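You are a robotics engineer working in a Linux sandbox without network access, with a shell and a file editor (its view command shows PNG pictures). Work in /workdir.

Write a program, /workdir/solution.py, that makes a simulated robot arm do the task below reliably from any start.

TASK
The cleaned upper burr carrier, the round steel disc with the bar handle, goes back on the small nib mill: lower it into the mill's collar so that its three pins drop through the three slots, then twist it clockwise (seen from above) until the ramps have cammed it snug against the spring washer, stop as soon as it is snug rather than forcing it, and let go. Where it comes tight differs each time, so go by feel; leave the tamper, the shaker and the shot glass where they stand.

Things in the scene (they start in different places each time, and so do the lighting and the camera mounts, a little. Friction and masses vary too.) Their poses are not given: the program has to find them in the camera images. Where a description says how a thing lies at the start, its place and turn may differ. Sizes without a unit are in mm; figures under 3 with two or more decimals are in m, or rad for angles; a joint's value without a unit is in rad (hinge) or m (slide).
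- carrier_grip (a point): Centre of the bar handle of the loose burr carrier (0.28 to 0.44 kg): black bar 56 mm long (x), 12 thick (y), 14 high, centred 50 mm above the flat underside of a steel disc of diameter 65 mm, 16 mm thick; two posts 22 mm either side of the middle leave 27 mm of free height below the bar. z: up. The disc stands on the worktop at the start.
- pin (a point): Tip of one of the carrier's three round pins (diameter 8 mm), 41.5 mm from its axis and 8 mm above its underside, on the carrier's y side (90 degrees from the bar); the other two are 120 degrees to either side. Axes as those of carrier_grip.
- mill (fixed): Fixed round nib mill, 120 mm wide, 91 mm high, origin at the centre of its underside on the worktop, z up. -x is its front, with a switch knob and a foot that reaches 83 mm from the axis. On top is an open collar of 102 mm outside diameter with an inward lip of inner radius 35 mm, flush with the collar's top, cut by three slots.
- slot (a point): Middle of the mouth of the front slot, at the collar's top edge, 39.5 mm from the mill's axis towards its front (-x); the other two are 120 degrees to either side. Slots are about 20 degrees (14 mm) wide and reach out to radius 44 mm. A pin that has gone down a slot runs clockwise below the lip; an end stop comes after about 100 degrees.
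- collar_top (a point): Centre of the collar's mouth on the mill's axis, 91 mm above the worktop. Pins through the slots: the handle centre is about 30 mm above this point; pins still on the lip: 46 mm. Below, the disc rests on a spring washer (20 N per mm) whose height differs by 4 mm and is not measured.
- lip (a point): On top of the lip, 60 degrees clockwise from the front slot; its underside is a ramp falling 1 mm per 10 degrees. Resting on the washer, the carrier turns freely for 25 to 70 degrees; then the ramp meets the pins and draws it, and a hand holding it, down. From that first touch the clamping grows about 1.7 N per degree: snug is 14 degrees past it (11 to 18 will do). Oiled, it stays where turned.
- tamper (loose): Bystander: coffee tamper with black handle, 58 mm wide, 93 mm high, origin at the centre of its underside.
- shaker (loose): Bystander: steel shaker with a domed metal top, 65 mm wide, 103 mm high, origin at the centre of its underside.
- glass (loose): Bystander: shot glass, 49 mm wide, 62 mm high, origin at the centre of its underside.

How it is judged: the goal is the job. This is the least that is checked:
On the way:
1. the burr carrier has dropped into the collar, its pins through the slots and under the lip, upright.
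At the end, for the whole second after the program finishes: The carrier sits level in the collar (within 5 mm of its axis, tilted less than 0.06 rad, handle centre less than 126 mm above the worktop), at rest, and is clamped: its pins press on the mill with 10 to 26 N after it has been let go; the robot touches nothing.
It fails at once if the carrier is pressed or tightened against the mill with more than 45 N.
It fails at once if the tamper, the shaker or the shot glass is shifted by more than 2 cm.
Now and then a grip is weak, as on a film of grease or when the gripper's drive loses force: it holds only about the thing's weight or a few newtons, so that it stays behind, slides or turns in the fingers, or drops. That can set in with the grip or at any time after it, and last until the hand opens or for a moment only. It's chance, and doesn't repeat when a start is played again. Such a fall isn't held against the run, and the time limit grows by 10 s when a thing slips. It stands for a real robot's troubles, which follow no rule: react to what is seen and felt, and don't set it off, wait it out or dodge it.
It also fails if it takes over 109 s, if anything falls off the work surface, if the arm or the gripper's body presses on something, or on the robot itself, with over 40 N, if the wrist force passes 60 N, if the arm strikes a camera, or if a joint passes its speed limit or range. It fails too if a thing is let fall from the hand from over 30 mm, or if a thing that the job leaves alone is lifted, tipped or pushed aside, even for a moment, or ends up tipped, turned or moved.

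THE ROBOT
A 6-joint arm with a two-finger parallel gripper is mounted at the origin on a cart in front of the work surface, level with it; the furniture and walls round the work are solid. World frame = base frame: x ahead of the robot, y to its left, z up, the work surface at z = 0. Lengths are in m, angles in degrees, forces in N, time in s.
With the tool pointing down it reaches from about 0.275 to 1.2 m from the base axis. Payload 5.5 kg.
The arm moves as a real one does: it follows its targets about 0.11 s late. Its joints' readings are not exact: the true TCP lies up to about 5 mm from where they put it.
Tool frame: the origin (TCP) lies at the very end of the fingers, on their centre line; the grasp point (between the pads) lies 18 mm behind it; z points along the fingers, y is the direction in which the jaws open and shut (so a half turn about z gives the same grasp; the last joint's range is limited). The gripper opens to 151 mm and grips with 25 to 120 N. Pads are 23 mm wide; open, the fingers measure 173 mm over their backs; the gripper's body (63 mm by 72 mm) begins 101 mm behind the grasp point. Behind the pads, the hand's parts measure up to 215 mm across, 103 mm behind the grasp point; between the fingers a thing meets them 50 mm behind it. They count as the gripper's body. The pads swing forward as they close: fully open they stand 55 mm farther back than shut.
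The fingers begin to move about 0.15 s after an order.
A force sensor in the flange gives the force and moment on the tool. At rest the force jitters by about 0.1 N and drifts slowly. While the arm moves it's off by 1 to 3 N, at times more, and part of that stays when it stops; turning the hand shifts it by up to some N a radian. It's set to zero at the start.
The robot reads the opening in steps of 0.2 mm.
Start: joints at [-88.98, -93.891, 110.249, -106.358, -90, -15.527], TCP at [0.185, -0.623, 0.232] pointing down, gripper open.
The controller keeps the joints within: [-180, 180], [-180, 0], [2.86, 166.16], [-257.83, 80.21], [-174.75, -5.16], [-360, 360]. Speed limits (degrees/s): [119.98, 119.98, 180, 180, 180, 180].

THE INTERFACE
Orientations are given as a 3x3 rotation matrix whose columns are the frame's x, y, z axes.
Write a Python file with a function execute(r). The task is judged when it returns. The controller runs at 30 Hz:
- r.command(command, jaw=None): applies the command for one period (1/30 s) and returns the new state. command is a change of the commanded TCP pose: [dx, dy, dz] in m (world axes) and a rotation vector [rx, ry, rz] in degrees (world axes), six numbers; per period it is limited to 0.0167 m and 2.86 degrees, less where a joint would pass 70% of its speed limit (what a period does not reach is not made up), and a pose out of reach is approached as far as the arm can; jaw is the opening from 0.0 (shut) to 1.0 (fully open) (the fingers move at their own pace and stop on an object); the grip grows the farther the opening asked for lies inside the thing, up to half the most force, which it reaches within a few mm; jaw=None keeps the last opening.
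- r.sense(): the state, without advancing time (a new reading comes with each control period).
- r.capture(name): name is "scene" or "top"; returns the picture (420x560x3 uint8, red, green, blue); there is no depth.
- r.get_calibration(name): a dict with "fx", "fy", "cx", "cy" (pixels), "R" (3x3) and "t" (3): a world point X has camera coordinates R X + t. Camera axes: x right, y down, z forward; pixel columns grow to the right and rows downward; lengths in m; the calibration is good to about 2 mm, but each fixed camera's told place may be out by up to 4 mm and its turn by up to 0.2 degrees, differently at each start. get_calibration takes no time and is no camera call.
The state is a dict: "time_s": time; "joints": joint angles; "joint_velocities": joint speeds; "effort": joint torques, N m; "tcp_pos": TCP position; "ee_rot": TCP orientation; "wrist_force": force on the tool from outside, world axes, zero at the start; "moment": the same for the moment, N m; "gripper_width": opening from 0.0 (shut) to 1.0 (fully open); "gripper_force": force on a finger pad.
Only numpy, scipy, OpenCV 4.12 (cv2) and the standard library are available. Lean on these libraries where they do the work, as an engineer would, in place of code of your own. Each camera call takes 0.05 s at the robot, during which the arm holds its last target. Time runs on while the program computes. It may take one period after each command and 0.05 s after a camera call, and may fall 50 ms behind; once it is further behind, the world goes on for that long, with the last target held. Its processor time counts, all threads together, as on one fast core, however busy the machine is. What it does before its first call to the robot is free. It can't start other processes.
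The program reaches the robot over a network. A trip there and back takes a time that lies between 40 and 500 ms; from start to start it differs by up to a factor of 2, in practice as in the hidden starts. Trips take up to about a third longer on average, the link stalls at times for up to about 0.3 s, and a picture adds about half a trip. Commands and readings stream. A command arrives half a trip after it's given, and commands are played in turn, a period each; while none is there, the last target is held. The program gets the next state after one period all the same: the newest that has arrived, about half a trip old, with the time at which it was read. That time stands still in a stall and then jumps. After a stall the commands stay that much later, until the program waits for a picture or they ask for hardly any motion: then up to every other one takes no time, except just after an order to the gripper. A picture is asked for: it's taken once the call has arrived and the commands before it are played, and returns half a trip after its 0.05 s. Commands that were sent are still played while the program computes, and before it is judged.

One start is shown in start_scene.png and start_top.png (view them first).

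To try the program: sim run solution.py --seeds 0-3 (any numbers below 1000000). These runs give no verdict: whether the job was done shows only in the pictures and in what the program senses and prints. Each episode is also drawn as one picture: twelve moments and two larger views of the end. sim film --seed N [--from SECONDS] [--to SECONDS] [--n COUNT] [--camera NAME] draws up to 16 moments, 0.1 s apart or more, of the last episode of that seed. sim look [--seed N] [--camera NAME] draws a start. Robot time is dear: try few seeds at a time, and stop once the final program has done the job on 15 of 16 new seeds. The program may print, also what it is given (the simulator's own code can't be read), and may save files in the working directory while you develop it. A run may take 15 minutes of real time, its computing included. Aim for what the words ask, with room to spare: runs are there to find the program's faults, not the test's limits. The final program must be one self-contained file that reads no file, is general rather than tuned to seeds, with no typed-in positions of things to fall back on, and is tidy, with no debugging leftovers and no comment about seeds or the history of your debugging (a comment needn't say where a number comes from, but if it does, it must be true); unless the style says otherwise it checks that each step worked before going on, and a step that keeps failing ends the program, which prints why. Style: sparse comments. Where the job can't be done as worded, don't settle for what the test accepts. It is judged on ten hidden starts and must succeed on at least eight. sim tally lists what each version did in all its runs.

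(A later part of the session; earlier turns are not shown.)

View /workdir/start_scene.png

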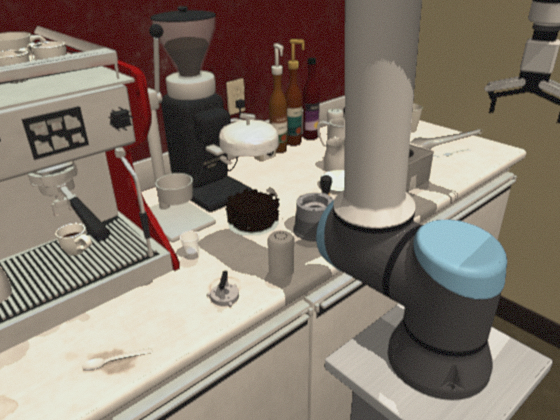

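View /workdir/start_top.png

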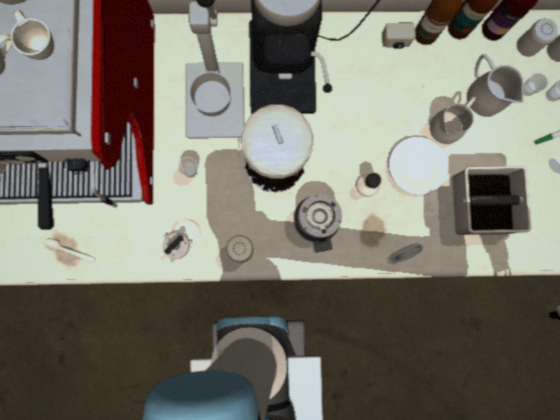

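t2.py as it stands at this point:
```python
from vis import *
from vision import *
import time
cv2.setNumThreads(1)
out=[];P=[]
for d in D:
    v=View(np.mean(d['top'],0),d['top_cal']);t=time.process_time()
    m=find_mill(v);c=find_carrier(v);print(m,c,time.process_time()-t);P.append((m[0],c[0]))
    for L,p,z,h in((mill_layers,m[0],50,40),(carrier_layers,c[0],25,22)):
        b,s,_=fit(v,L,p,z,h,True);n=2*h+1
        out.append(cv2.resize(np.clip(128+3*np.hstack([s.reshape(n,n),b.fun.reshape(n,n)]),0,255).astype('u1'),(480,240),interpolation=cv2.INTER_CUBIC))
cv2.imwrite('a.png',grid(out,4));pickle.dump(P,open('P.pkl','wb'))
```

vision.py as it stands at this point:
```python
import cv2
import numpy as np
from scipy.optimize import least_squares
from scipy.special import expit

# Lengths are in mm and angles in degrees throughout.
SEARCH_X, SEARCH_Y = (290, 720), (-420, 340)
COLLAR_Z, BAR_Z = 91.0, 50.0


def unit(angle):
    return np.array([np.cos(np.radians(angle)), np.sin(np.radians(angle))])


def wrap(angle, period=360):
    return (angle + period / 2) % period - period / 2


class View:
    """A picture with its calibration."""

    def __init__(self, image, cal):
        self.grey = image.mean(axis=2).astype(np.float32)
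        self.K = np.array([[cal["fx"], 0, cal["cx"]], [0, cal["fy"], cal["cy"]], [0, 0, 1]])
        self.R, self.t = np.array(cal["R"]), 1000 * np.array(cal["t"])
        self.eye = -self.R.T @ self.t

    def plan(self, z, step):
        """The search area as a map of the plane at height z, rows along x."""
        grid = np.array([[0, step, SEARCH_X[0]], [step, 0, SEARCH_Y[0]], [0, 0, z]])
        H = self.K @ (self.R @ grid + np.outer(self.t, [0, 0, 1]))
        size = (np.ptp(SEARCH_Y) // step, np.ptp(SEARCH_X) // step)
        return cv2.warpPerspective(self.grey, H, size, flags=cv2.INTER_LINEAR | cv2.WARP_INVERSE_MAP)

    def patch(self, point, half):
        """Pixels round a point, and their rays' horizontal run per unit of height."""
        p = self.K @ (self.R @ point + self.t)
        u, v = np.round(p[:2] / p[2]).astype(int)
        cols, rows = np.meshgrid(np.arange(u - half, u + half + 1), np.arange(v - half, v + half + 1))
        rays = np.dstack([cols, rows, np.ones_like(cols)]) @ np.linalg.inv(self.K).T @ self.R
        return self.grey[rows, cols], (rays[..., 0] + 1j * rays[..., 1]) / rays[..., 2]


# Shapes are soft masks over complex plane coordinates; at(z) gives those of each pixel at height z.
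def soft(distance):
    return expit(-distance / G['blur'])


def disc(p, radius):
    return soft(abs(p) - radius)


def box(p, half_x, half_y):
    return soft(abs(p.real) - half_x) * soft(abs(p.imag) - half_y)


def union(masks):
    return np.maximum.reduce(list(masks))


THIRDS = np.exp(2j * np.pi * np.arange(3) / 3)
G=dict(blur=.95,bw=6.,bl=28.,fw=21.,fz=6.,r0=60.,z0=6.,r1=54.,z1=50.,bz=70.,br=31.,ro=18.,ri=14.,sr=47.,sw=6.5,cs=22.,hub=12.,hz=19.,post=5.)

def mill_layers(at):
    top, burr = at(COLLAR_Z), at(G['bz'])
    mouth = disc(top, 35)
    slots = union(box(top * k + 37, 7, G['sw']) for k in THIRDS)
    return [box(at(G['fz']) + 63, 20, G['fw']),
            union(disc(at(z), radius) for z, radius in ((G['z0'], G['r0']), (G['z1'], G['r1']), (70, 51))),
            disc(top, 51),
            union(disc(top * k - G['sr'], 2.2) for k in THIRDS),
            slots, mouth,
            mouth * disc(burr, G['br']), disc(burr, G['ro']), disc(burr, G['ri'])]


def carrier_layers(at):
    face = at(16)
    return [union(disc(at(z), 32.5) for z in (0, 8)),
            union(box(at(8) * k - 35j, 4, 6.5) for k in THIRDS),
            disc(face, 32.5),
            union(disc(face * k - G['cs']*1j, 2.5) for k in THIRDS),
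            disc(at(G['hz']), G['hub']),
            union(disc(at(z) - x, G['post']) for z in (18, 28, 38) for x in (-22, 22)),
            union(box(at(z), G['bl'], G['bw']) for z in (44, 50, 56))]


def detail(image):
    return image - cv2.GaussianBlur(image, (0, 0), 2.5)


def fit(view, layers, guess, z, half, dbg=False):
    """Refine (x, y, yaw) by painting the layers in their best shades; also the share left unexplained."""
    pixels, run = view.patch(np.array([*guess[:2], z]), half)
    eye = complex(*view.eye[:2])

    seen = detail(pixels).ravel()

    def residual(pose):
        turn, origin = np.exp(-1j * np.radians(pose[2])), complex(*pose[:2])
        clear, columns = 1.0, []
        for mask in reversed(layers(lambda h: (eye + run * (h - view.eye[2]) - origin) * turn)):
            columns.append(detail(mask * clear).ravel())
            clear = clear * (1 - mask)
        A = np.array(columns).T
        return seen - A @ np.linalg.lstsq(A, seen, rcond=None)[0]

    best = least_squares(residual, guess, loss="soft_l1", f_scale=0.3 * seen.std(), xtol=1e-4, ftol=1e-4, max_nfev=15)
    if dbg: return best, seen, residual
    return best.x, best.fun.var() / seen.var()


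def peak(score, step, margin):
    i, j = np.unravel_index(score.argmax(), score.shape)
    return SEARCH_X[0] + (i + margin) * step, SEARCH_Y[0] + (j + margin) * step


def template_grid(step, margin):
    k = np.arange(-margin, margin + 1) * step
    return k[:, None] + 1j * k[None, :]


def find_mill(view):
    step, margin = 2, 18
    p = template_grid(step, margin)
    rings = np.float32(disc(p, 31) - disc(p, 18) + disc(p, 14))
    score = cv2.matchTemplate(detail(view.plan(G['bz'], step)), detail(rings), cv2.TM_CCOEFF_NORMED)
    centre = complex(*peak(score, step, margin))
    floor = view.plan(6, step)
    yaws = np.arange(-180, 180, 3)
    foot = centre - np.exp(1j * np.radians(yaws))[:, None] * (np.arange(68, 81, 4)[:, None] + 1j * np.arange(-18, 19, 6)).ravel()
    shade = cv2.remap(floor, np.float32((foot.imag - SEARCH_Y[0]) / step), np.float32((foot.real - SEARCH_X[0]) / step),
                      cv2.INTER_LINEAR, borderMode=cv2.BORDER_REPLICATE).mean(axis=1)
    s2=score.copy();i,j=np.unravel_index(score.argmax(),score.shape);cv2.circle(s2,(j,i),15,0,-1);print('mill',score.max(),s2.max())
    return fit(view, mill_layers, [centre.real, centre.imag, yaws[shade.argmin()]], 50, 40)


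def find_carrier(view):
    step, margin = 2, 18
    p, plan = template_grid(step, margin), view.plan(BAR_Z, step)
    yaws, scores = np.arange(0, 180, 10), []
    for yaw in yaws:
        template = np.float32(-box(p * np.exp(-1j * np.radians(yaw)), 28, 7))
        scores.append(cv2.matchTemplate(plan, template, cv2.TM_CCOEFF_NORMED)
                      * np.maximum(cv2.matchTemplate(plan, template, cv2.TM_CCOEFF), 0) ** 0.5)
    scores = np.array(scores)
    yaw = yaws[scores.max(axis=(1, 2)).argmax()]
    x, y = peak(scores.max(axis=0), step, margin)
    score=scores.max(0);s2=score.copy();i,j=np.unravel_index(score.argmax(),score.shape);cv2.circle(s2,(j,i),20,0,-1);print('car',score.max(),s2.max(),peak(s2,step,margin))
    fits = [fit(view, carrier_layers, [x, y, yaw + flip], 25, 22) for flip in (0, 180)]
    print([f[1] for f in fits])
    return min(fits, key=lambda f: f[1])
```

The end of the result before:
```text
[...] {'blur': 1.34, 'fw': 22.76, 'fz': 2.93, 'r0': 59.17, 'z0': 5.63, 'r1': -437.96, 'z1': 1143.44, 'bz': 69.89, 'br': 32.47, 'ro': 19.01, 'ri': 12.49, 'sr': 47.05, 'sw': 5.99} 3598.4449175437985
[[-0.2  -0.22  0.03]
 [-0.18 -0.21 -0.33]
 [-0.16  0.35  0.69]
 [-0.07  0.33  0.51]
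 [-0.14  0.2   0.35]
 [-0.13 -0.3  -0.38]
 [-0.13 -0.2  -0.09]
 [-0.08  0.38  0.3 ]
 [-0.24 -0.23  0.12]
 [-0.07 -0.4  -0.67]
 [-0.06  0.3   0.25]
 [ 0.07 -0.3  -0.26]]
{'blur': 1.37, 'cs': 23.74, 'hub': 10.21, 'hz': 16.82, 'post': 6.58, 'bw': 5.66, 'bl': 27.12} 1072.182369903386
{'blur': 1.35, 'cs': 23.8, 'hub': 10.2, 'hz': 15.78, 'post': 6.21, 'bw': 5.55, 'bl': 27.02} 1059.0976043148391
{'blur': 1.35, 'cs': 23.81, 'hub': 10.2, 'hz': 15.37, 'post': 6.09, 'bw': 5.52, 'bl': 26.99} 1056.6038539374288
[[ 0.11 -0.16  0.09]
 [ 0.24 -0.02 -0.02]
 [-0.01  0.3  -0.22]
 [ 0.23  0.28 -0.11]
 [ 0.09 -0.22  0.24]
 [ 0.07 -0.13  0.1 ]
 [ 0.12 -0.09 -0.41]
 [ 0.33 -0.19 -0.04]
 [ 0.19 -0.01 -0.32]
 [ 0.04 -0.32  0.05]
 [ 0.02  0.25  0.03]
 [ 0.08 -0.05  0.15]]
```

```bash
cd /workdir; python3 - <<'E'
import re
s=open('vision.py').read()
g=dict(blur=1.35,fw=22.7,fz=4,bz=70,br=32.5,ro=19,ri=12.5,sr=47,sw=6,cs=24,hub=10,hz=16,post=6,bw=5.6,bl=27)
s=s.replace("((G['z0'], G['r0']), (G['z1'], G['r1']), (70, 51))","((5, 59.3), (70, 51))")
for k,v in g.items(): s=s.replace("G['%s']"%k,str(v))
s=re.sub(r"G=dict.*\n","\n",s)
s=re.sub(r"    s2=score.*\n","",s);s=re.sub(r"    score=scores.max.*\n","",s)
s=s.replace("return best.x, best.fun.var() / seen.var()","return best.x, np.abs(best.fun).mean() / np.abs(seen).mean()")
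open('vision.py','w').write(s)
E
OMP_NUM_THREADS=1 python3 t2.py
cat > arm0.py <<'E'
from scipy.spatial.transform import Rotation
import pickle
DT=1/30
class Arm:
    def __init__(s,r):
        s.r=r;s.s=r.sense();s.pos=1000*s.s['tcp_pos'];R=s.s['ee_rot'];s.yaw=np.degrees(np.arctan2(R[1,0],R[0,0]));s.jaw=151.;s.log=[];s.tag='';s.pics=[]
    def step(s,d=(0,0,0),a=0.):
        s.pos=s.pos+d;s.yaw+=a
        s.s=s.r.command([*(np.array(d)/1000),0,0,a],s.jaw/151);q=s.s;R=q['ee_rot']
        s.log.append((s.tag,[q['time_s'],*s.pos,s.yaw,s.jaw,*(1000*q['tcp_pos']),np.degrees(np.arctan2(R[1,0],R[0,0])),*q['wrist_force'],*q['moment'],q['gripper_width']*151,q['gripper_force'],R[0,2],R[1,2],q['joints'][5]]))
    def wait(s,t):
        for _ in range(int(t*30)): s.step()
    def move(s,p,yaw=None,v=250,w=50):
        d=np.array(p)-s.pos;a=0 if yaw is None else yaw-s.yaw
        n=int(max(np.linalg.norm(d)/v*1.5,abs(a)/w*1.5,.3)*30)
        u=np.linspace(0,1,n+1)
        for k in np.diff(u*u*(3-2*u)): s.step(d*k,a*k)
    def F(s,n=4): return np.mean([l[1][10:16] for l in s.log[-n:]],0)
    def pic(s): s.pics.append(s.r.capture('scene'))
E
cat > e1.py <<'E'
def execute(r):
    A=Arm(r)
    try: run(r,A)
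    finally: pickle.dump((A.log,A.pics),open('/workdir/data/e1.pkl','wb'))
def run(r,A):
    v=View(r.capture('top'),r.get_calibration('top'));m=find_mill(v)[0];c=find_carrier(v)[0];print(m,c)
    y=A.yaw+60+wrap(c[2]-A.yaw-60,180)
    A.jaw=82;A.tag='go';A.move([420,-300,220],y+90);A.move([*c[:2],200]);A.move([*c[:2],30],v=120);A.wait(1.2);A.pic()
    A.tag='pinch1'
    for w in np.arange(82,52,-.6): A.jaw=w;A.step()
    A.wait(1.2);A.jaw=82;A.wait(.6);A.tag='turn';A.move([*c[:2],80]);A.jaw=38;A.move([*c[:2],80],y);A.move([*c[:2],35],v=100);A.wait(1.2)
    A.tag='pinch2'
    for w in np.arange(38,0,-.6): A.jaw=w;A.step()
    A.wait(1.5);A.pic();A.tag='lift';A.move([*c[:2],45],v=30);A.wait(2);A.tag='carry';A.move([*c[:2],190])
    y2=y+wrap(m[2]+180-90-c[2],120)
    A.move([420,0,190],y2);A.move([*m[:2],190]);A.move([*m[:2],35+91+5]);A.wait(2);A.pic();f0=A.F(15);A.tag='down'
    while A.pos[2]>35+66 and A.F(2)[2]-f0[2]<6: A.step([0,0,-1.5*DT])
    A.wait(2);print(A.pos,A.F(15)-f0);A.pic();A.tag='up';A.move(A.pos+[0,0,2],v=1.5);A.wait(1.5)
E
cat vision.py arm0.py e1.py > x.py; sim run x.py --seeds 0
cat > plot.py <<'E'
import pickle,sys,numpy as np,cv2
def plot(series,x,fn,W=1800,H=170):
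    out=[]
    for name,ys in series:
        im=np.full((H,W,3),255,'u1');ys=np.array(ys).reshape(len(x),-1);lo,hi=ys.min(),ys.max()+1e-9
        for k in np.linspace(0,1,11):
            cv2.line(im,(int(60+k*(W-70)),0),(int(60+k*(W-70)),H),(225,225,225));cv2.putText(im,'%.1f'%(x.min()+k*np.ptp(x)),(int(40+k*(W-90)),H-2),0,.4,(0,0,0))
        for k in np.linspace(0,1,5):
            yy=int(H-15-k*(H-25));cv2.line(im,(60,yy),(W,yy),(225,225,225));cv2.putText(im,'%.3f'%(lo+k*(hi-lo)),(0,yy+4),0,.4,(0,0,0))
        for j,col in zip(range(ys.shape[1]),[(0,0,255),(0,160,0),(255,0,0),(0,0,0)]):
            cv2.polylines(im,[np.int32(np.c_[60+(x-x.min())/np.ptp(x)*(W-70),H-15-(ys[:,j]-lo)/(hi-lo)*(H-25)])],False,col)
        cv2.putText(im,name,(70,15),0,.5,(0,0,0));out.append(im)
    cv2.imwrite(fn,cv2.vconcat(out))
def load(f):
    log,pics=pickle.load(open(f,'rb'))[:2];return np.array([l[0] for l in log]),np.array([l[1] for l in log]),pics
def std(L,fn='a.png'):
    plot([('z cmd,read',L[:,[3,8]]),('read-cmd',np.clip(L[:,6:9]-L[:,1:4],-2,2)),('yaw',L[:,4]),('Fxy',L[:,10:12]),('Fz',L[:,12]),('Mxy',L[:,13:15]),('Mz',L[:,15]),('jaw',L[:,[5,16]]),('grip',L[:,17])],L[:,0],fn)
E
python3 -c "
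from plot import *
T,L,p=load('data/e1.pkl');std(L[T!='go']);cv2.imwrite('b.png',cv2.vconcat([cv2.hconcat([cv2.resize(q[...,::-1],None,fx=1.6,fy=1.6) for q in p[i:i+2]]) for i in (0,2)]))"
```

View /workdir/a.png

View /workdir/b.png

```text
[np.float64(0.7056749848386907), np.float64(0.6322956166715619)]
(array([533.43566234, 139.58888305, -23.0963787 ]), np.float64(0.5670217981333077)) (array([ 440.84035387, -148.67848918,  317.19521247]), np.float64(0.6322956166715619)) 0.400388972
[np.float64(0.3722927464967396), np.float64(0.45529865263929814)]
(array([470.91356468, 105.82093086, -28.1114968 ]), np.float64(0.4491432784702181)) (array([ 445.92722511, -224.38512644,  107.74352826]), np.float64(0.3722927464967396)) 0.32925330499999994
[np.float64(0.5382724828774772), np.float64(0.45055745918705087)]
(array([ 523.71053859, -237.15960321,   15.82066076]), np.float64(0.44413312476856165)) (array([473.10293849, 224.78890009, 329.37251931]), np.float64(0.45055745918705087)) 0.3770826549999997
[np.float64(0.4194118960039052), np.float64(0.5067369117541057)]
(array([ 466.20433321, -227.26561729,    4.88612118]), np.float64(0.39068759067466596)) (array([484.05937188, 115.27290418, 148.89845408]), np.float64(0.4194118960039052)) 0.31486208000000016
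[np.float64(0.36316711437733945), np.float64(0.2709936091025582)]
(array([ 504.7625633 , -222.33754674,  -12.28987624]), np.float64(0.41359939755448144)) (array([519.46594441,  75.16801997, 268.34515221]), np.float64(0.2709936091025582)) 0.38464936299999986
[np.float64(0.42270662498183664), np.float64(0.3230774642659021)]
(array([467.49549954, 103.52562863, -24.392136  ]), np.float64(0.26233674469428653)) (array([ 389.44496159, -172.52599086,  351.99643336]), np.float64(0.3230774642659021)) 0.5088718909999996
[np.float64(0.39223263663771846), np.float64(0.33560433144402213)]
(array([504.90543081, 162.61282401,  16.43734131]), np.float64(0.39391689742049935)) (array([ 405.7176262 , -267.35111061,  264.24281407]), np.float64(0.33560433144402213)) 0.48140067799999997
[np.float64(0.46700396711434805), np.float64(0.3663847911276267)]
(array([ 503.25144262, -255.30171937,   25.29250999]), np.float64(0.5411537503111092)) (array([552.20876942, 100.18091157, 339.81515626]), np.float64(0.3663847911276267)) 0.47756981300000056
[np.float64(0.5409366270362256), np.float64(0.5852387508594474)]
(array([515.07439066, 100.70058889, -27.24005725]), np.float64(0.5998932533318746)) (array([ 527.67946585, -204.49802814,  124.86249418]), np.float64(0.5409366270362256)) 0.5963928569999997
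[np.float64(0.6266430670614459), np.float64(0.5775486718015759)]
(array([450.2922408 , 183.95298086, -20.67542398]), np.float64(0.33363212233923895)) (array([ 498.95399985, -279.58673529,  322.25702575]), np.float64(0.5775486718015759)) 0.5198858470000003
[np.float64(0.4950345766835431), np.float64(0.3954144624453314)]
(array([ 526.00804028, -222.19181662,  -15.74946423]), np.float64(0.33318251373403773)) (array([465.9058539 , 201.43617566, 324.02726033]), np.float64(0.3954144624453314)) 0.4603153149999999
[np.float64(0.4134030501092057), np.float64(0.5012219530113902)]
(array([446.31726602, 165.44923209,  -7.11370866]), np.float64(0.3547453361743762)) (array([ 436.9492444 , -181.10691923,  106.66655638]), np.float64(0.4134030501092057)) 0.5410776499999992
seed 0: ran (54.08 s, 0.33 s of it while the program computed)
  peaks (forces smoothed over 0.04 s; joint_speed as a share of its limit): {'wrist_N': 15.55, 'joint_speed': 0.41}
  printed:
    [np.float64(0.38512526803304376), np.float64(0.4652771022673603)]
    [470.90823845 105.8164629  -28.11905578] [ 445.9265717  -224.3730517   107.73740211]
    [470.90823845 105.8164629  102.75      ] [-3.03240007 -1.60301377 10.47099351 -0.66433298  1.17639755 -0.02328594]
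seed 0 drawn, picture: /workdir/pics/film_13_0.png
1 run
```

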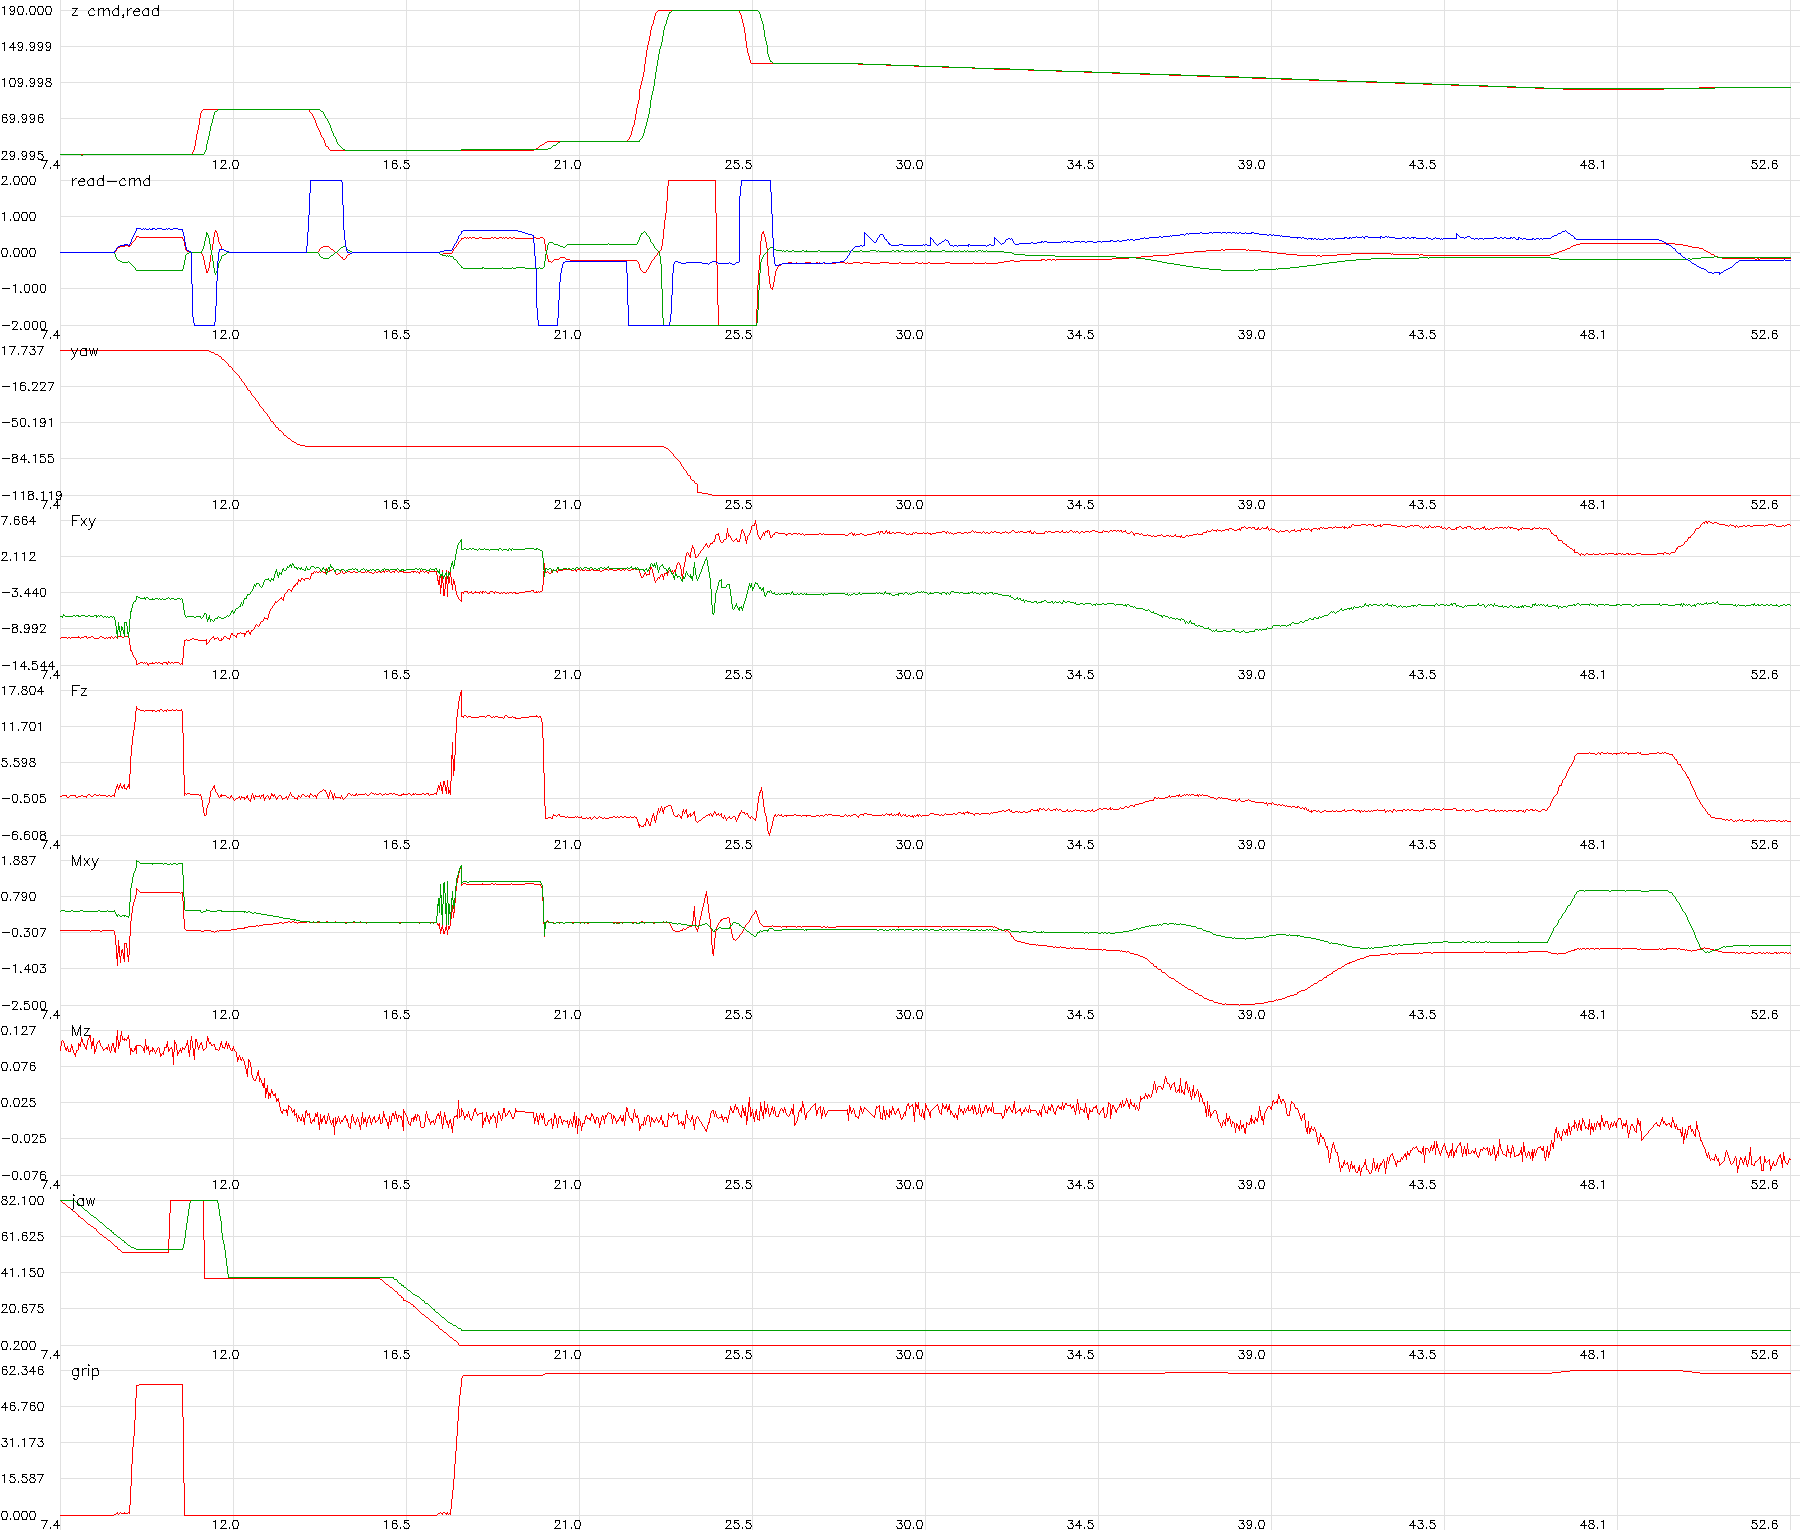

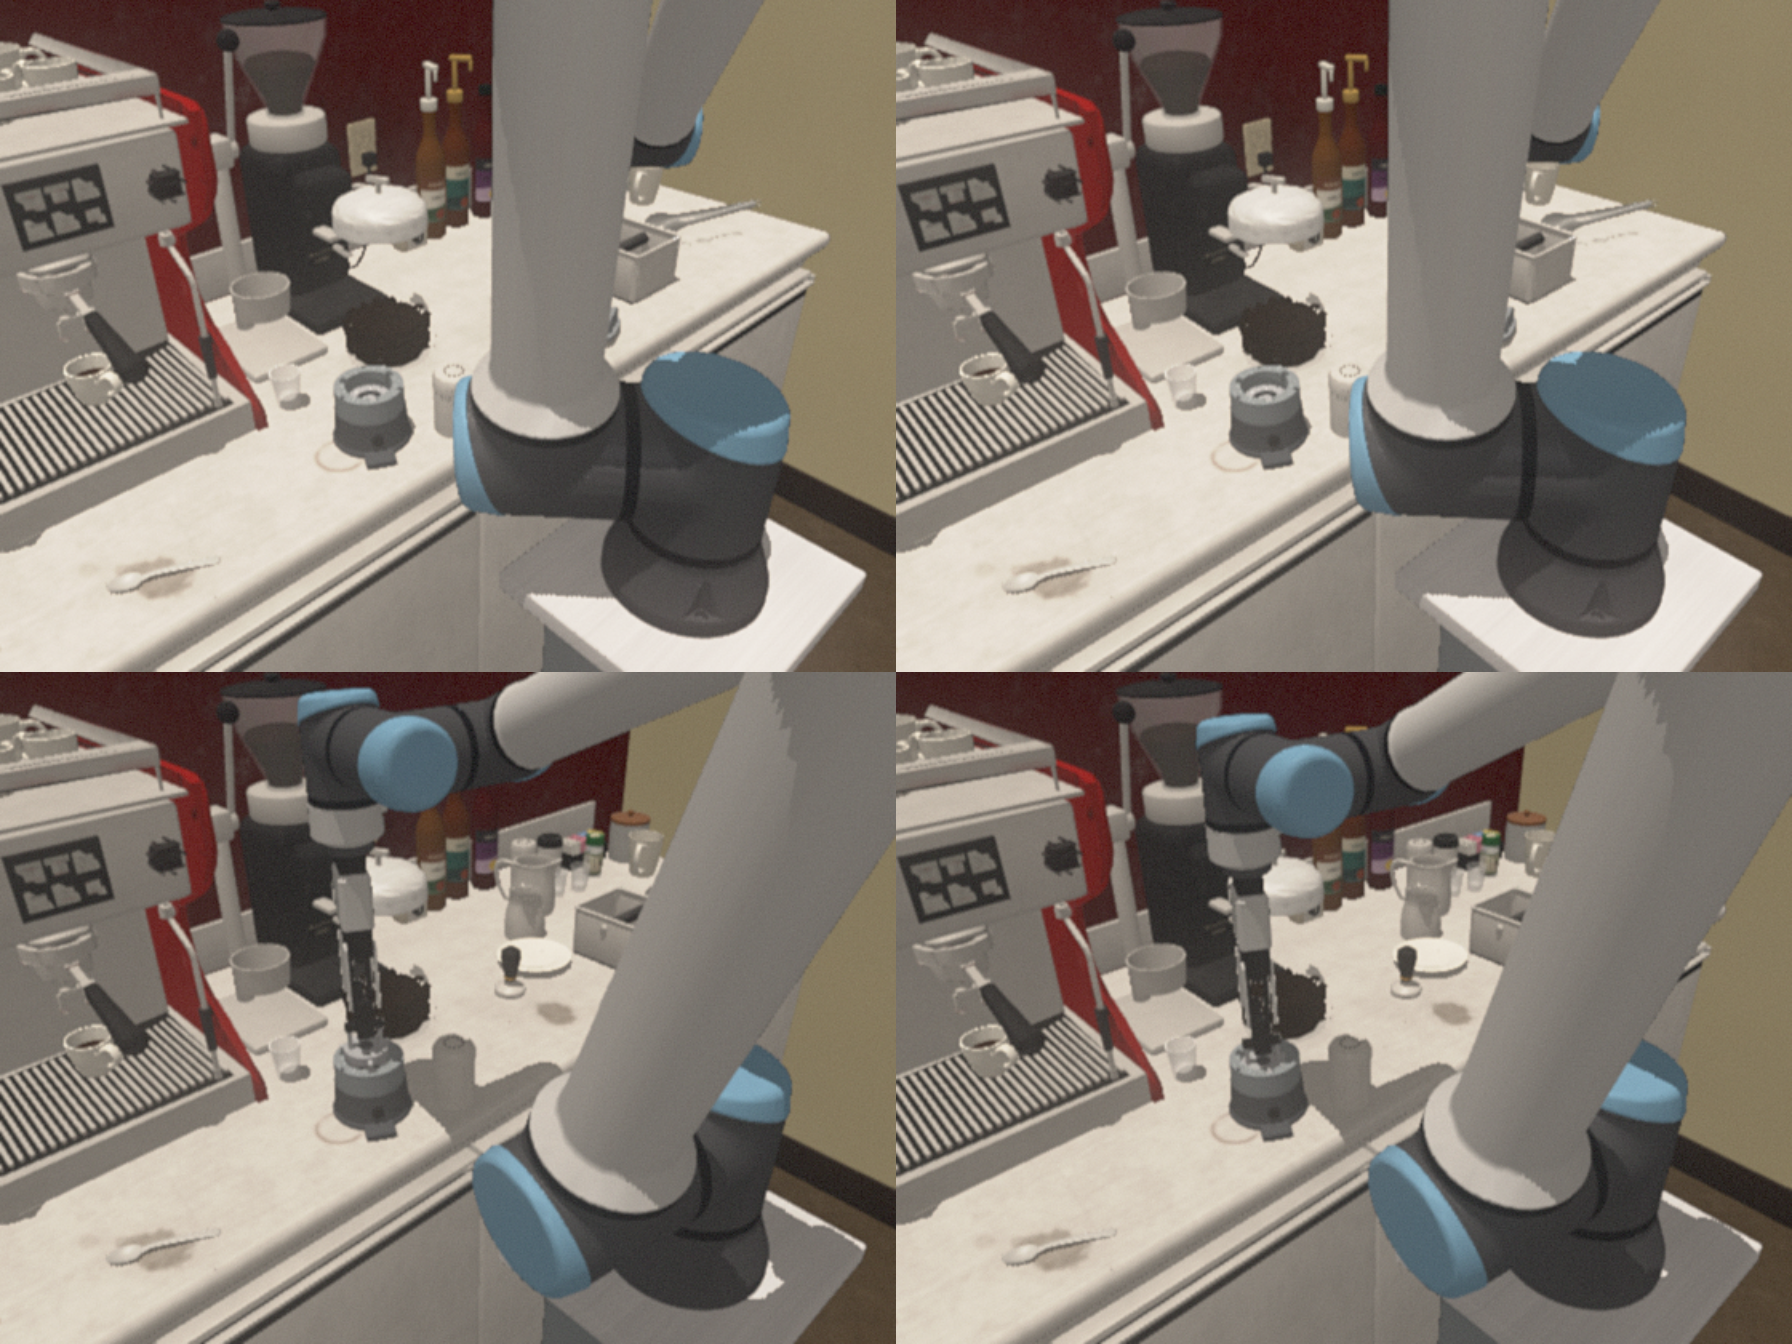

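```bash
cd /workdir; python3 -c "
from plot import *
np.set_printoptions(precision=2,suppress=True,linewidth=200)
T,L,p=load('data/e1.pkl')
for tag,a,b in (('pinch1',30,66),('pinch2',40,80)):
  Q=L[T==tag];z=Q[:15].mean(0)
  for q in Q[a:b]: print(q[[0,5,16,17]],(q-z)[6:9],(q-z)[10:16])
  print()
Q=L[(T=='down')|(T=='up')];z=Q[:15].mean(0)
for q in list(Q[:540:15])+list(Q[540:600:3])+list(Q[600::6]): print(q[[0,3,8]],q[6:9]-q[1:4],(q-z)[10:16],np.degrees(q[18:20]))
print(L[T=='pinch2'][:20].mean(0)[10:16]*10,L[T=='lift'][-30:].mean(0)[10:16]*10)
"
```

```text
[ 8.44 64.   70.59  0.  ] [-0.  0. -0.] [-0.17  0.04  0.03 -0.    0.01  0.01]
[ 8.47 63.4  70.15  0.  ] [-0. -0.  0.] [ 0.01 -0.08  0.2   0.01  0.02  0.01]
[ 8.5  62.8  69.49  0.  ] [ 0.01 -0.    0.  ] [ 0.17  0.05  0.01 -0.02 -0.01  0.  ]
[ 8.54 62.2  68.82  0.  ] [0. 0. 0.] [ 0.08 -0.02  0.17 -0.01 -0.    0.  ]
[ 8.57 61.6  68.16  0.  ] [ 0.  0. -0.] [-0.01 -0.14  0.06 -0.   -0.   -0.  ]
[ 8.61 61.   67.72  0.  ] [-0.  0. -0.] [-0.07 -0.11  0.16  0.   -0.02 -0.  ]
[ 8.65 60.4  66.83  0.  ] [ 0.   -0.01  0.  ] [ 0.08 -0.23 -0.03 -0.01  0.    0.  ]
[ 8.68 59.8  66.17  0.  ] [ 0. -0.  0.] [-0.07 -0.05 -0.02 -0.01  0.01 -0.  ]
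[ 8.71 59.2  65.95  0.  ] [-0.  0. -0.] [ 0.05 -0.17  0.05 -0.   -0.    0.  ]
[ 8.75 58.6  65.06  0.  ] [-0. -0.  0.] [-0.05 -0.08 -0.08 -0.   -0.01 -0.01]
[ 8.78 58.   64.62  0.  ] [-0.  0.  0.] [ 0.26 -0.11 -0.01 -0.   -0.   -0.  ]
[ 8.81 57.4  63.95  0.  ] [-0. -0. -0.] [-0.01 -0.14  0.15  0.01 -0.01  0.01]
[ 8.83 56.8  63.51  0.  ] [-0. -0. -0.] [-0.07 -0.11  0.1   0.   -0.    0.01]
[ 8.88 56.2  62.85  0.03] [-0.  0. -0.] [-0.01 -0.2  -0.09 -0.02  0.01 -0.  ]
[ 8.9  55.6  62.4   0.22] [ 0.03 -0.07  0.04] [ 0.23 -1.01  0.9  -0.25 -0.05 -0.01]
[ 8.95 55.   61.3   1.06] [ 0.1  -0.19  0.13] [-0.1  -3.21  1.99 -1.07 -0.17  0.03]
[ 8.97 54.4  61.08  0.4 ] [ 0.13 -0.22  0.16] [ 0.18 -0.93  1.12 -0.29 -0.11 -0.  ]
[ 9.02 53.8  60.19  0.92] [ 0.16 -0.25  0.18] [ 0.23 -2.89  2.1  -0.95 -0.17  0.01]
[ 9.04 53.2  59.97  0.71] [ 0.17 -0.26  0.2 ] [ 0.13 -1.62  1.4  -0.6  -0.15  0.02]
[ 9.07 52.6  59.31  0.7 ] [ 0.17 -0.26  0.2 ] [ 0.09 -1.72  1.35 -0.59 -0.14  0.01]
[ 9.12 52.6  58.42  0.89] [ 0.17 -0.27  0.2 ] [ 0.11 -3.14  1.89 -0.95 -0.17  0.01]
[ 9.13 52.6  58.2   0.58] [ 0.18 -0.27  0.21] [ 0.13 -0.95  1.2  -0.39 -0.14  0.01]
[ 9.17 52.6  57.54  0.6 ] [ 0.18 -0.27  0.21] [ 0.19 -0.94  1.12 -0.38 -0.16  0.01]
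[ 9.22 52.6  56.65  0.89] [ 0.17 -0.26  0.2 ] [ 0.18 -3.25  2.02 -0.95 -0.2   0.02]
[ 9.24 52.6  56.21  0.65] [ 0.17 -0.26  0.2 ] [-0.06 -1.57  1.26 -0.54 -0.12  0.01]
[ 9.28 52.6  55.77  7.31] [ 0.19 -0.29  0.25] [-2.02  0.65  6.02  0.2   0.66 -0.01]
[ 9.31 52.6  55.54 17.12] [ 0.22 -0.32  0.33] [-2.02  0.69  7.53  0.37  0.71 -0.  ]
[ 9.34 52.6  55.1  26.8 ] [ 0.27 -0.36  0.41] [-2.47  1.57  9.51  0.65  0.97 -0.  ]
[ 9.38 52.6  54.88 36.43] [ 0.32 -0.4   0.49] [-2.97  2.21 11.56  0.92  1.18 -0.  ]
[ 9.4  52.6  54.44 45.53] [ 0.35 -0.43  0.54] [-3.12  2.32 13.46  0.99  1.23  0.  ]
[ 9.43 52.6  54.22 55.14] [ 0.4  -0.48  0.62] [-3.53  2.71 15.09  1.16  1.39 -0.01]
[ 9.45 52.6  54.22 55.77] [ 0.43 -0.5   0.65] [-4.14  3.05 14.74  1.27  1.55  0.  ]
[ 9.45 52.6  54.22 55.77] [ 0.43 -0.5   0.65] [-4.14  3.05 14.74  1.27  1.55  0.  ]
[ 9.54 52.6  54.22 55.91] [ 0.42 -0.49  0.65] [-3.86  2.76 14.33  1.16  1.43  0.  ]
[ 9.57 52.6  54.22 55.9 ] [ 0.42 -0.48  0.64] [-3.85  2.7  14.34  1.16  1.43  0.  ]
[ 9.62 52.6  54.22 55.9 ] [ 0.41 -0.49  0.65] [-3.88  2.71 14.38  1.15  1.44 -0.  ]

[17.1  14.   21.91  0.  ] [0. 0. 0.] [ 0.07  0.14  0.    0.   -0.01 -0.01]
[17.13 13.4  21.24  0.  ] [-0.  0.  0.] [-0.02  0.03  0.    0.01 -0.   -0.  ]
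[17.18 12.8  20.14  0.  ] [ 0. -0.  0.] [-0.05 -0.06  0.01  0.   -0.01 -0.  ]
[17.2  12.2  20.14  0.  ] [ 0. -0.  0.] [ 0.03 -0.14  0.06 -0.01 -0.   -0.01]
[17.24 11.6  19.25  0.  ] [-0. -0. -0.] [ 0.08  0.1   0.05 -0.01 -0.01 -0.01]
[17.27 11.   18.59  0.  ] [-0.    0.01 -0.  ] [ 0.    0.13 -0.13 -0.01 -0.01  0.  ]
[17.32 10.4  17.92  0.8 ] [-0.01  0.   -0.01] [-1.93 -0.42  1.46 -0.1   0.74  0.01]
[17.33  9.8  17.7   0.44] [-0.02 -0.02  0.  ] [-0.7  -0.    0.71 -0.04  0.31 -0.  ]
[17.38  9.2  16.82  1.1 ] [-0.05 -0.05  0.01] [-3.42 -1.24  2.01 -0.35  1.14  0.01]
[17.42  8.6  15.93  0.11] [-0.06 -0.07  0.02] [ 0.13 -0.5   0.13 -0.08 -0.05 -0.01]
[17.44  8.   15.71  1.14] [-0.04 -0.08  0.04] [-3.7  -1.36  2.07 -0.33  1.19 -0.  ]
[17.48  7.4  15.05  1.17] [-0.04 -0.09  0.04] [-3.71 -1.06  2.11 -0.34  1.22  0.01]
[17.52  6.8  14.16  0.09] [-0.04 -0.1   0.05] [ 0.15 -0.51  0.17 -0.1  -0.06 -0.01]
[17.54  6.2  13.72  1.22] [-0.03 -0.09  0.05] [-3.87 -1.35  2.29 -0.36  1.25 -0.  ]
[17.58  5.6  13.06  0.09] [-0.04 -0.1   0.05] [ 0.09 -0.57  0.13 -0.11 -0.05 -0.01]
[17.6   5.   12.84  0.66] [-0.02 -0.09  0.05] [-1.63 -0.76  0.69 -0.2   0.53 -0.  ]
[17.62  4.4  12.39  0.28] [-0.03 -0.09  0.05] [-0.13  0.04 -0.01 -0.03  0.1  -0.  ]
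[17.68  3.8  11.51  9.35] [ 0.01 -0.1   0.08] [-2.82  1.21  8.72  0.52  0.94 -0.02]
[17.7   3.2  11.29 11.97] [ 0.06 -0.14  0.14] [-1.18  0.22  3.06  0.15  0.43 -0.  ]
[17.73  2.6  11.06 19.05] [ 0.11 -0.18  0.2 ] [-1.65  0.94  4.67  0.38  0.59  0.  ]
[17.77  2.   10.4  30.23] [ 0.16 -0.22  0.27] [-3.41  2.97 12.31  1.11  1.26  0.  ]
[17.81  1.4   9.96 36.99] [ 0.21 -0.26  0.33] [-3.76  3.34 13.65  1.26  1.38  0.  ]
[17.84  0.8   9.52 43.63] [ 0.25 -0.3   0.4 ] [-4.02  3.92 15.11  1.43  1.48  0.02]
[17.88  0.2   9.29 50.14] [ 0.3  -0.34  0.46] [-4.24  4.18 16.14  1.56  1.61  0.  ]
[17.91  0.2   8.85 56.51] [ 0.35 -0.38  0.53] [-4.58  4.59 17.53  1.7   1.72  0.  ]
[17.93  0.2   8.63 58.42] [ 0.38 -0.41  0.57] [-3.14  3.13 13.09  1.11  1.2   0.01]
[17.97  0.2   8.41 60.06] [ 0.4  -0.43  0.6 ] [-3.3   3.02 12.95  1.18  1.26  0.01]
[18.    0.2   8.41 60.06] [ 0.4  -0.43  0.6 ] [-3.12  3.24 13.2   1.17  1.25 -0.  ]
[18.03  0.2   8.41 60.06] [ 0.39 -0.43  0.6 ] [-3.11  3.05 13.1   1.15  1.24  0.01]
[18.08  0.2   8.41 60.06] [ 0.4  -0.43  0.6 ] [-3.12  3.06 12.86  1.15  1.23  0.  ]
[18.09  0.2   8.41 60.06] [ 0.4  -0.43  0.6 ] [-3.35  3.01 13.06  1.16  1.22  0.01]
[18.12  0.2   8.41 60.06] [ 0.4  -0.43  0.6 ] [-3.19  3.19 13.02  1.14  1.23  0.  ]
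[18.18  0.2   8.41 60.06] [ 0.39 -0.43  0.6 ] [-3.09  3.02 12.93  1.16  1.25 -0.  ]
[18.21  0.2   8.41 60.06] [ 0.4  -0.43  0.6 ] [-3.4   3.18 12.94  1.16  1.26 -0.  ]
[18.24  0.2   8.41 60.06] [ 0.4  -0.43  0.6 ] [-3.14  3.02 12.86  1.16  1.24  0.01]
[18.28  0.2   8.41 60.06] [ 0.4  -0.43  0.6 ] [-3.03  3.13 12.87  1.15  1.24  0.01]
[18.29  0.2   8.41 60.06] [ 0.4  -0.43  0.6 ] [-3.14  3.14 12.94  1.15  1.25  0.01]
[18.34  0.2   8.41 60.06] [ 0.4  -0.43  0.6 ] [-3.15  2.96 12.92  1.16  1.23  0.  ]
[18.38  0.2   8.41 60.06] [ 0.4  -0.43  0.6 ] [-3.29  3.2  13.02  1.15  1.23  0.01]
[18.41  0.2   8.41 60.06] [ 0.4  -0.43  0.6 ] [-3.11  3.04 13.04  1.15  1.23  0.01]

[ 27.88 130.95 130.71] [-0.29  0.03 -0.24] [-0.01  0.02 -0.15  0.01  0.    0.  ] [-0.04  0.01]
[ 28.39 130.2  130.39] [-0.28  0.04  0.19] [ 0.06  0.03  0.01 -0.    0.    0.  ] [-0.04  0.01]
[ 28.89 129.45 129.94] [-0.28  0.04  0.49] [ 0.4   0.02  0.22 -0.01 -0.01 -0.01] [-0.03  0.01]
[ 29.39 128.7  128.91] [-0.29  0.04  0.21] [ 0.07  0.08 -0.11  0.   -0.   -0.01] [-0.04  0.01]
[ 29.9  127.95 128.15] [-0.29  0.04  0.2 ] [ 0.12  0.38 -0.11  0.01 -0.   -0.01] [-0.04  0.01]
[ 30.39 127.2  127.43] [-0.3   0.04  0.23] [ 0.32  0.11 -0.03  0.01 -0.01 -0.  ] [-0.04  0.01]
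[ 30.9  126.45 126.64] [-0.29  0.04  0.19] [ 0.23  0.14  0.43 -0.01 -0.02  0.01] [-0.04  0.01]
[ 31.4  125.7  125.89] [-0.29  0.04  0.19] [ 0.29  0.09  0.27 -0.   -0.02 -0.  ] [-0.04  0.01]
[ 31.82 124.95 125.28] [-0.29  0.04  0.33] [ 0.38  0.11  0.5  -0.01 -0.01 -0.  ] [-0.04  0.01]
[ 32.41 124.2  124.41] [-0.24 -0.05  0.21] [ 0.33 -0.52  0.72 -0.44 -0.06  0.  ] [-0.03 -0.01]
[ 32.9  123.45 123.71] [-0.21 -0.08  0.26] [ 0.1  -1.13  0.89 -0.56 -0.07  0.  ] [-0.03 -0.01]
[ 33.4  122.7  122.98] [-0.21 -0.1   0.28] [ 0.4  -1.11  0.89 -0.61 -0.09 -0.  ] [-0.03 -0.01]
[ 33.9  121.95 122.25] [-0.19 -0.1   0.3 ] [ 0.49 -1.52  0.91 -0.66 -0.09  0.  ] [-0.02 -0.01]
[ 34.4  121.2  121.49] [-0.19 -0.11  0.29] [ 0.59 -1.59  0.67 -0.69 -0.1   0.01] [-0.03 -0.01]
[ 34.89 120.45 120.77] [-0.18 -0.12  0.32] [ 0.45 -1.39  1.11 -0.72 -0.1   0.01] [-0.02 -0.01]
[ 35.38 119.7  120.07] [-0.15 -0.14  0.37] [ 0.37 -1.85  1.72 -0.8  -0.03  0.01] [-0.02 -0.02]
[ 35.89 118.95 119.37] [-0.1  -0.2   0.42] [-0.18 -2.61  2.6  -1.09  0.11  0.02] [-0.01 -0.02]
[ 36.4  118.2  118.66] [-0.06 -0.31  0.46] [-0.2  -3.55  3.09 -1.53  0.18  0.03] [-0.01 -0.04]
[ 36.89 117.45 117.97] [ 0.   -0.39  0.52] [-0.2  -4.43  3.51 -1.89  0.11  0.03] [-0.   -0.04]
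[ 37.41 116.7  117.22] [ 0.05 -0.45  0.52] [ 0.49 -5.2   3.26 -2.2  -0.07 -0.  ] [ 0.   -0.05]
[ 37.89 115.95 116.5 ] [ 0.08 -0.49  0.55] [ 0.82 -5.67  2.91 -2.34 -0.24 -0.01] [ 0.   -0.06]
[ 38.4  115.2  115.73] [ 0.06 -0.49  0.53] [ 0.94 -5.88  2.57 -2.37 -0.28 -0.01] [ 0.   -0.06]
[ 38.9  114.45 114.95] [ 0.03 -0.47  0.5 ] [ 0.93 -5.48  2.24 -2.29 -0.22  0.  ] [-0.   -0.05]
[ 39.41 113.7  114.13] [-0.04 -0.44  0.43] [ 0.65 -4.85  1.56 -2.16 -0.14  0.01] [-0.01 -0.05]
[ 39.9  112.95 113.34] [-0.08 -0.38  0.39] [ 0.88 -4.14  1.07 -1.92 -0.23 -0.  ] [-0.01 -0.04]
[ 40.4  112.2  112.57] [-0.09 -0.31  0.37] [ 1.01 -3.43  0.67 -1.57 -0.33 -0.04] [-0.01 -0.04]
[ 40.9  111.45 111.84] [-0.06 -0.24  0.39] [ 1.22 -2.46  0.9  -1.21 -0.46 -0.08] [-0.01 -0.03]
[ 41.4  110.7  111.11] [-0.03 -0.19  0.41] [ 1.48 -2.12  0.87 -0.96 -0.56 -0.08] [-0.01 -0.02]
[ 41.88 109.95 110.38] [-0.03 -0.17  0.43] [ 1.17 -1.61  0.77 -0.86 -0.54 -0.07] [-0.01 -0.02]
[ 42.4  109.2  109.59] [-0.06 -0.15  0.39] [ 1.19 -1.79  0.78 -0.82 -0.47 -0.07] [-0.01 -0.02]
[ 42.91 108.45 108.82] [-0.07 -0.15  0.37] [ 1.25 -1.57  0.73 -0.79 -0.43 -0.06] [-0.01 -0.02]
[ 43.4  107.7  108.08] [-0.08 -0.15  0.38] [ 1.24 -1.83  1.02 -0.78 -0.39 -0.05] [-0.01 -0.02]
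[ 43.88 106.95 107.37] [-0.08 -0.15  0.42] [ 1.04 -1.82  0.91 -0.78 -0.39 -0.05] [-0.01 -0.02]
[ 44.4  106.2  106.58] [-0.08 -0.15  0.38] [ 0.88 -1.78  0.75 -0.78 -0.38 -0.06] [-0.01 -0.02]
[ 44.88 105.45 105.86] [-0.08 -0.15  0.41] [ 0.99 -1.71  0.76 -0.79 -0.38 -0.07] [-0.01 -0.02]
[ 45.38 104.7  105.11] [-0.08 -0.14  0.41] [ 0.97 -1.94  0.8  -0.77 -0.38 -0.06] [-0.01 -0.02]
[ 45.9  103.95 104.32] [-0.07 -0.14  0.37] [ 1.06 -1.71  0.81 -0.75 -0.39 -0.05] [-0.01 -0.02]
[ 46.   103.8  104.17] [-0.07 -0.14  0.37] [ 0.95 -1.65  0.72 -0.75 -0.4  -0.05] [-0.01 -0.02]
[ 46.1  103.65 104.02] [-0.08 -0.14  0.37] [ 0.7  -1.73  0.99 -0.75 -0.4  -0.05] [-0.01 -0.02]
[ 46.19 103.5  103.89] [-0.08 -0.14  0.39] [ 0.87 -1.84  0.88 -0.77 -0.38 -0.07] [-0.01 -0.02]
[ 46.31 103.35 103.74] [-0.06 -0.15  0.39] [ 0.54 -1.88  1.76 -0.79 -0.2  -0.05] [-0.01 -0.02]
[ 46.4  103.2  103.64] [-0.04 -0.16  0.44] [-0.03 -1.78  2.99 -0.81 -0.   -0.05] [-0.01 -0.02]
[ 46.49 103.05 103.55] [-0.01 -0.17  0.5 ] [-0.52 -1.82  3.71 -0.84  0.16 -0.04] [-0.   -0.02]
[ 46.61 102.9  103.45] [ 0.04 -0.18  0.55] [-0.98 -2.1   5.13 -0.82  0.38 -0.04] [ 0.   -0.02]
[ 46.7  102.75 103.36] [ 0.07 -0.19  0.61] [-1.47 -1.85  6.47 -0.8   0.54 -0.03] [ 0.01 -0.02]
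[ 46.8  102.75 103.27] [ 0.12 -0.19  0.52] [-1.91 -1.82  7.68 -0.76  0.72 -0.02] [ 0.01 -0.02]
[ 46.91 102.75 103.18] [ 0.18 -0.2   0.43] [-2.42 -1.67  9.16 -0.71  0.94 -0.02] [ 0.02 -0.02]
[ 47.   102.75 103.12] [ 0.22 -0.2   0.37] [-2.85 -1.54 10.32 -0.68  1.1  -0.02] [ 0.02 -0.02]
[ 47.11 102.75 103.1 ] [ 0.24 -0.2   0.35] [-3.16 -1.83 10.48 -0.67  1.17 -0.02] [ 0.03 -0.02]
[ 47.21 102.75 103.1 ] [ 0.24 -0.2   0.35] [-3.18 -1.66 10.47 -0.66  1.17 -0.02] [ 0.03 -0.02]
[ 47.3  102.75 103.1 ] [ 0.24 -0.19  0.35] [-3.06 -1.56 10.46 -0.68  1.17 -0.02] [ 0.03 -0.02]
[ 47.4  102.75 103.1 ] [ 0.24 -0.2   0.35] [-3.06 -1.53 10.51 -0.67  1.19 -0.02] [ 0.03 -0.02]
[ 47.5  102.75 103.1 ] [ 0.24 -0.2   0.35] [-3.01 -1.55 10.27 -0.68  1.18 -0.02] [ 0.03 -0.02]
[ 47.6  102.75 103.1 ] [ 0.24 -0.2   0.35] [-2.99 -1.59 10.46 -0.68  1.17 -0.02] [ 0.03 -0.02]
[ 47.7  102.75 103.1 ] [ 0.24 -0.2   0.35] [-3.07 -1.65 10.44 -0.67  1.17 -0.02] [ 0.03 -0.02]
[ 47.8  102.75 103.1 ] [ 0.24 -0.2   0.35] [-3.09 -1.53 10.55 -0.67  1.18 -0.01] [ 0.03 -0.02]
[ 47.91 102.75 103.1 ] [ 0.24 -0.2   0.35] [-2.92 -1.7  10.41 -0.68  1.17 -0.01] [ 0.03 -0.02]
[ 48.1  102.75 103.1 ] [ 0.24 -0.2   0.35] [-2.89 -1.64 10.44 -0.67  1.18 -0.01] [ 0.03 -0.02]
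[ 48.3  102.75 103.1 ] [ 0.24 -0.2   0.35] [-2.99 -1.68 10.61 -0.67  1.18 -0.01] [ 0.03 -0.02]
[ 48.5  102.75 103.1 ] [ 0.24 -0.2   0.35] [-3.05 -1.78 10.48 -0.67  1.18 -0.02] [ 0.03 -0.02]
[ 48.68 102.75 103.1 ] [ 0.24 -0.2   0.35] [-3.04 -1.57 10.33 -0.68  1.16 -0.04] [ 0.03 -0.02]
[ 49.27 102.81 103.1 ] [ 0.24 -0.2   0.3 ] [-3.06 -1.56 10.43 -0.68  1.18 -0.02] [ 0.03 -0.02]
[ 49.47 102.96 103.11] [ 0.24 -0.2   0.15] [-2.71 -1.69 10.22 -0.67  1.12 -0.02] [ 0.03 -0.02]
[ 49.67 103.18 103.16] [ 0.22 -0.19 -0.02] [-1.91 -1.66  8.65 -0.67  0.83 -0.02] [ 0.03 -0.02]
[ 49.86 103.45 103.27] [ 0.2  -0.19 -0.18] [-1.1  -1.65  6.82 -0.7   0.43 -0.04] [ 0.02 -0.02]
[ 50.07 103.75 103.43] [ 0.14 -0.17 -0.32] [ 0.29 -1.59  4.22 -0.72 -0.09 -0.03] [ 0.02 -0.02]
[ 50.27 104.05 103.61] [ 0.1  -0.15 -0.44] [ 1.59 -1.64  1.77 -0.68 -0.61 -0.04] [ 0.01 -0.02]
[ 50.45 104.32 103.78] [ 0.01 -0.13 -0.54] [ 2.   -1.45  0.22 -0.68 -0.68 -0.06] [-0.   -0.01]
[ 50.67 104.54 103.98] [-0.11 -0.13 -0.56] [ 1.6  -1.21 -0.54 -0.72 -0.59 -0.07] [-0.01 -0.01]
[ 50.87 104.69 104.21] [-0.16 -0.13 -0.49] [ 1.49 -1.61 -0.69 -0.77 -0.52 -0.07] [-0.02 -0.01]
[ 51.07 104.75 104.36] [-0.17 -0.13 -0.39] [ 1.31 -1.68 -0.78 -0.79 -0.51 -0.07] [-0.02 -0.01]
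[ 51.26 104.75 104.52] [-0.17 -0.13 -0.23] [ 1.25 -1.71 -0.75 -0.81 -0.48 -0.07] [-0.02 -0.01]
[ 51.47 104.75 104.54] [-0.17 -0.13 -0.21] [ 1.33 -1.75 -0.88 -0.8  -0.48 -0.08] [-0.02 -0.01]
[ 51.67 104.75 104.53] [-0.18 -0.13 -0.22] [ 1.35 -1.74 -0.85 -0.8  -0.48 -0.07] [-0.02 -0.01]
[ 51.87 104.75 104.54] [-0.18 -0.13 -0.21] [ 1.36 -1.74 -0.87 -0.8  -0.48 -0.08] [-0.02 -0.01]
[ 52.07 104.75 104.54] [-0.18 -0.13 -0.21] [ 1.45 -1.65 -0.77 -0.81 -0.48 -0.08] [-0.02 -0.01]
[ 52.27 104.75 104.54] [-0.18 -0.13 -0.21] [ 1.24 -1.83 -0.91 -0.79 -0.47 -0.06] [-0.02 -0.01]
[ 52.46 104.75 104.54] [-0.17 -0.13 -0.21] [ 1.32 -1.72 -0.9  -0.79 -0.49 -0.07] [-0.02 -0.01]
[-2.44  0.64  2.46 -0.03 -0.07  0.03] [  0.11   2.57 -36.5   -0.06  -0.12   0.03]
```

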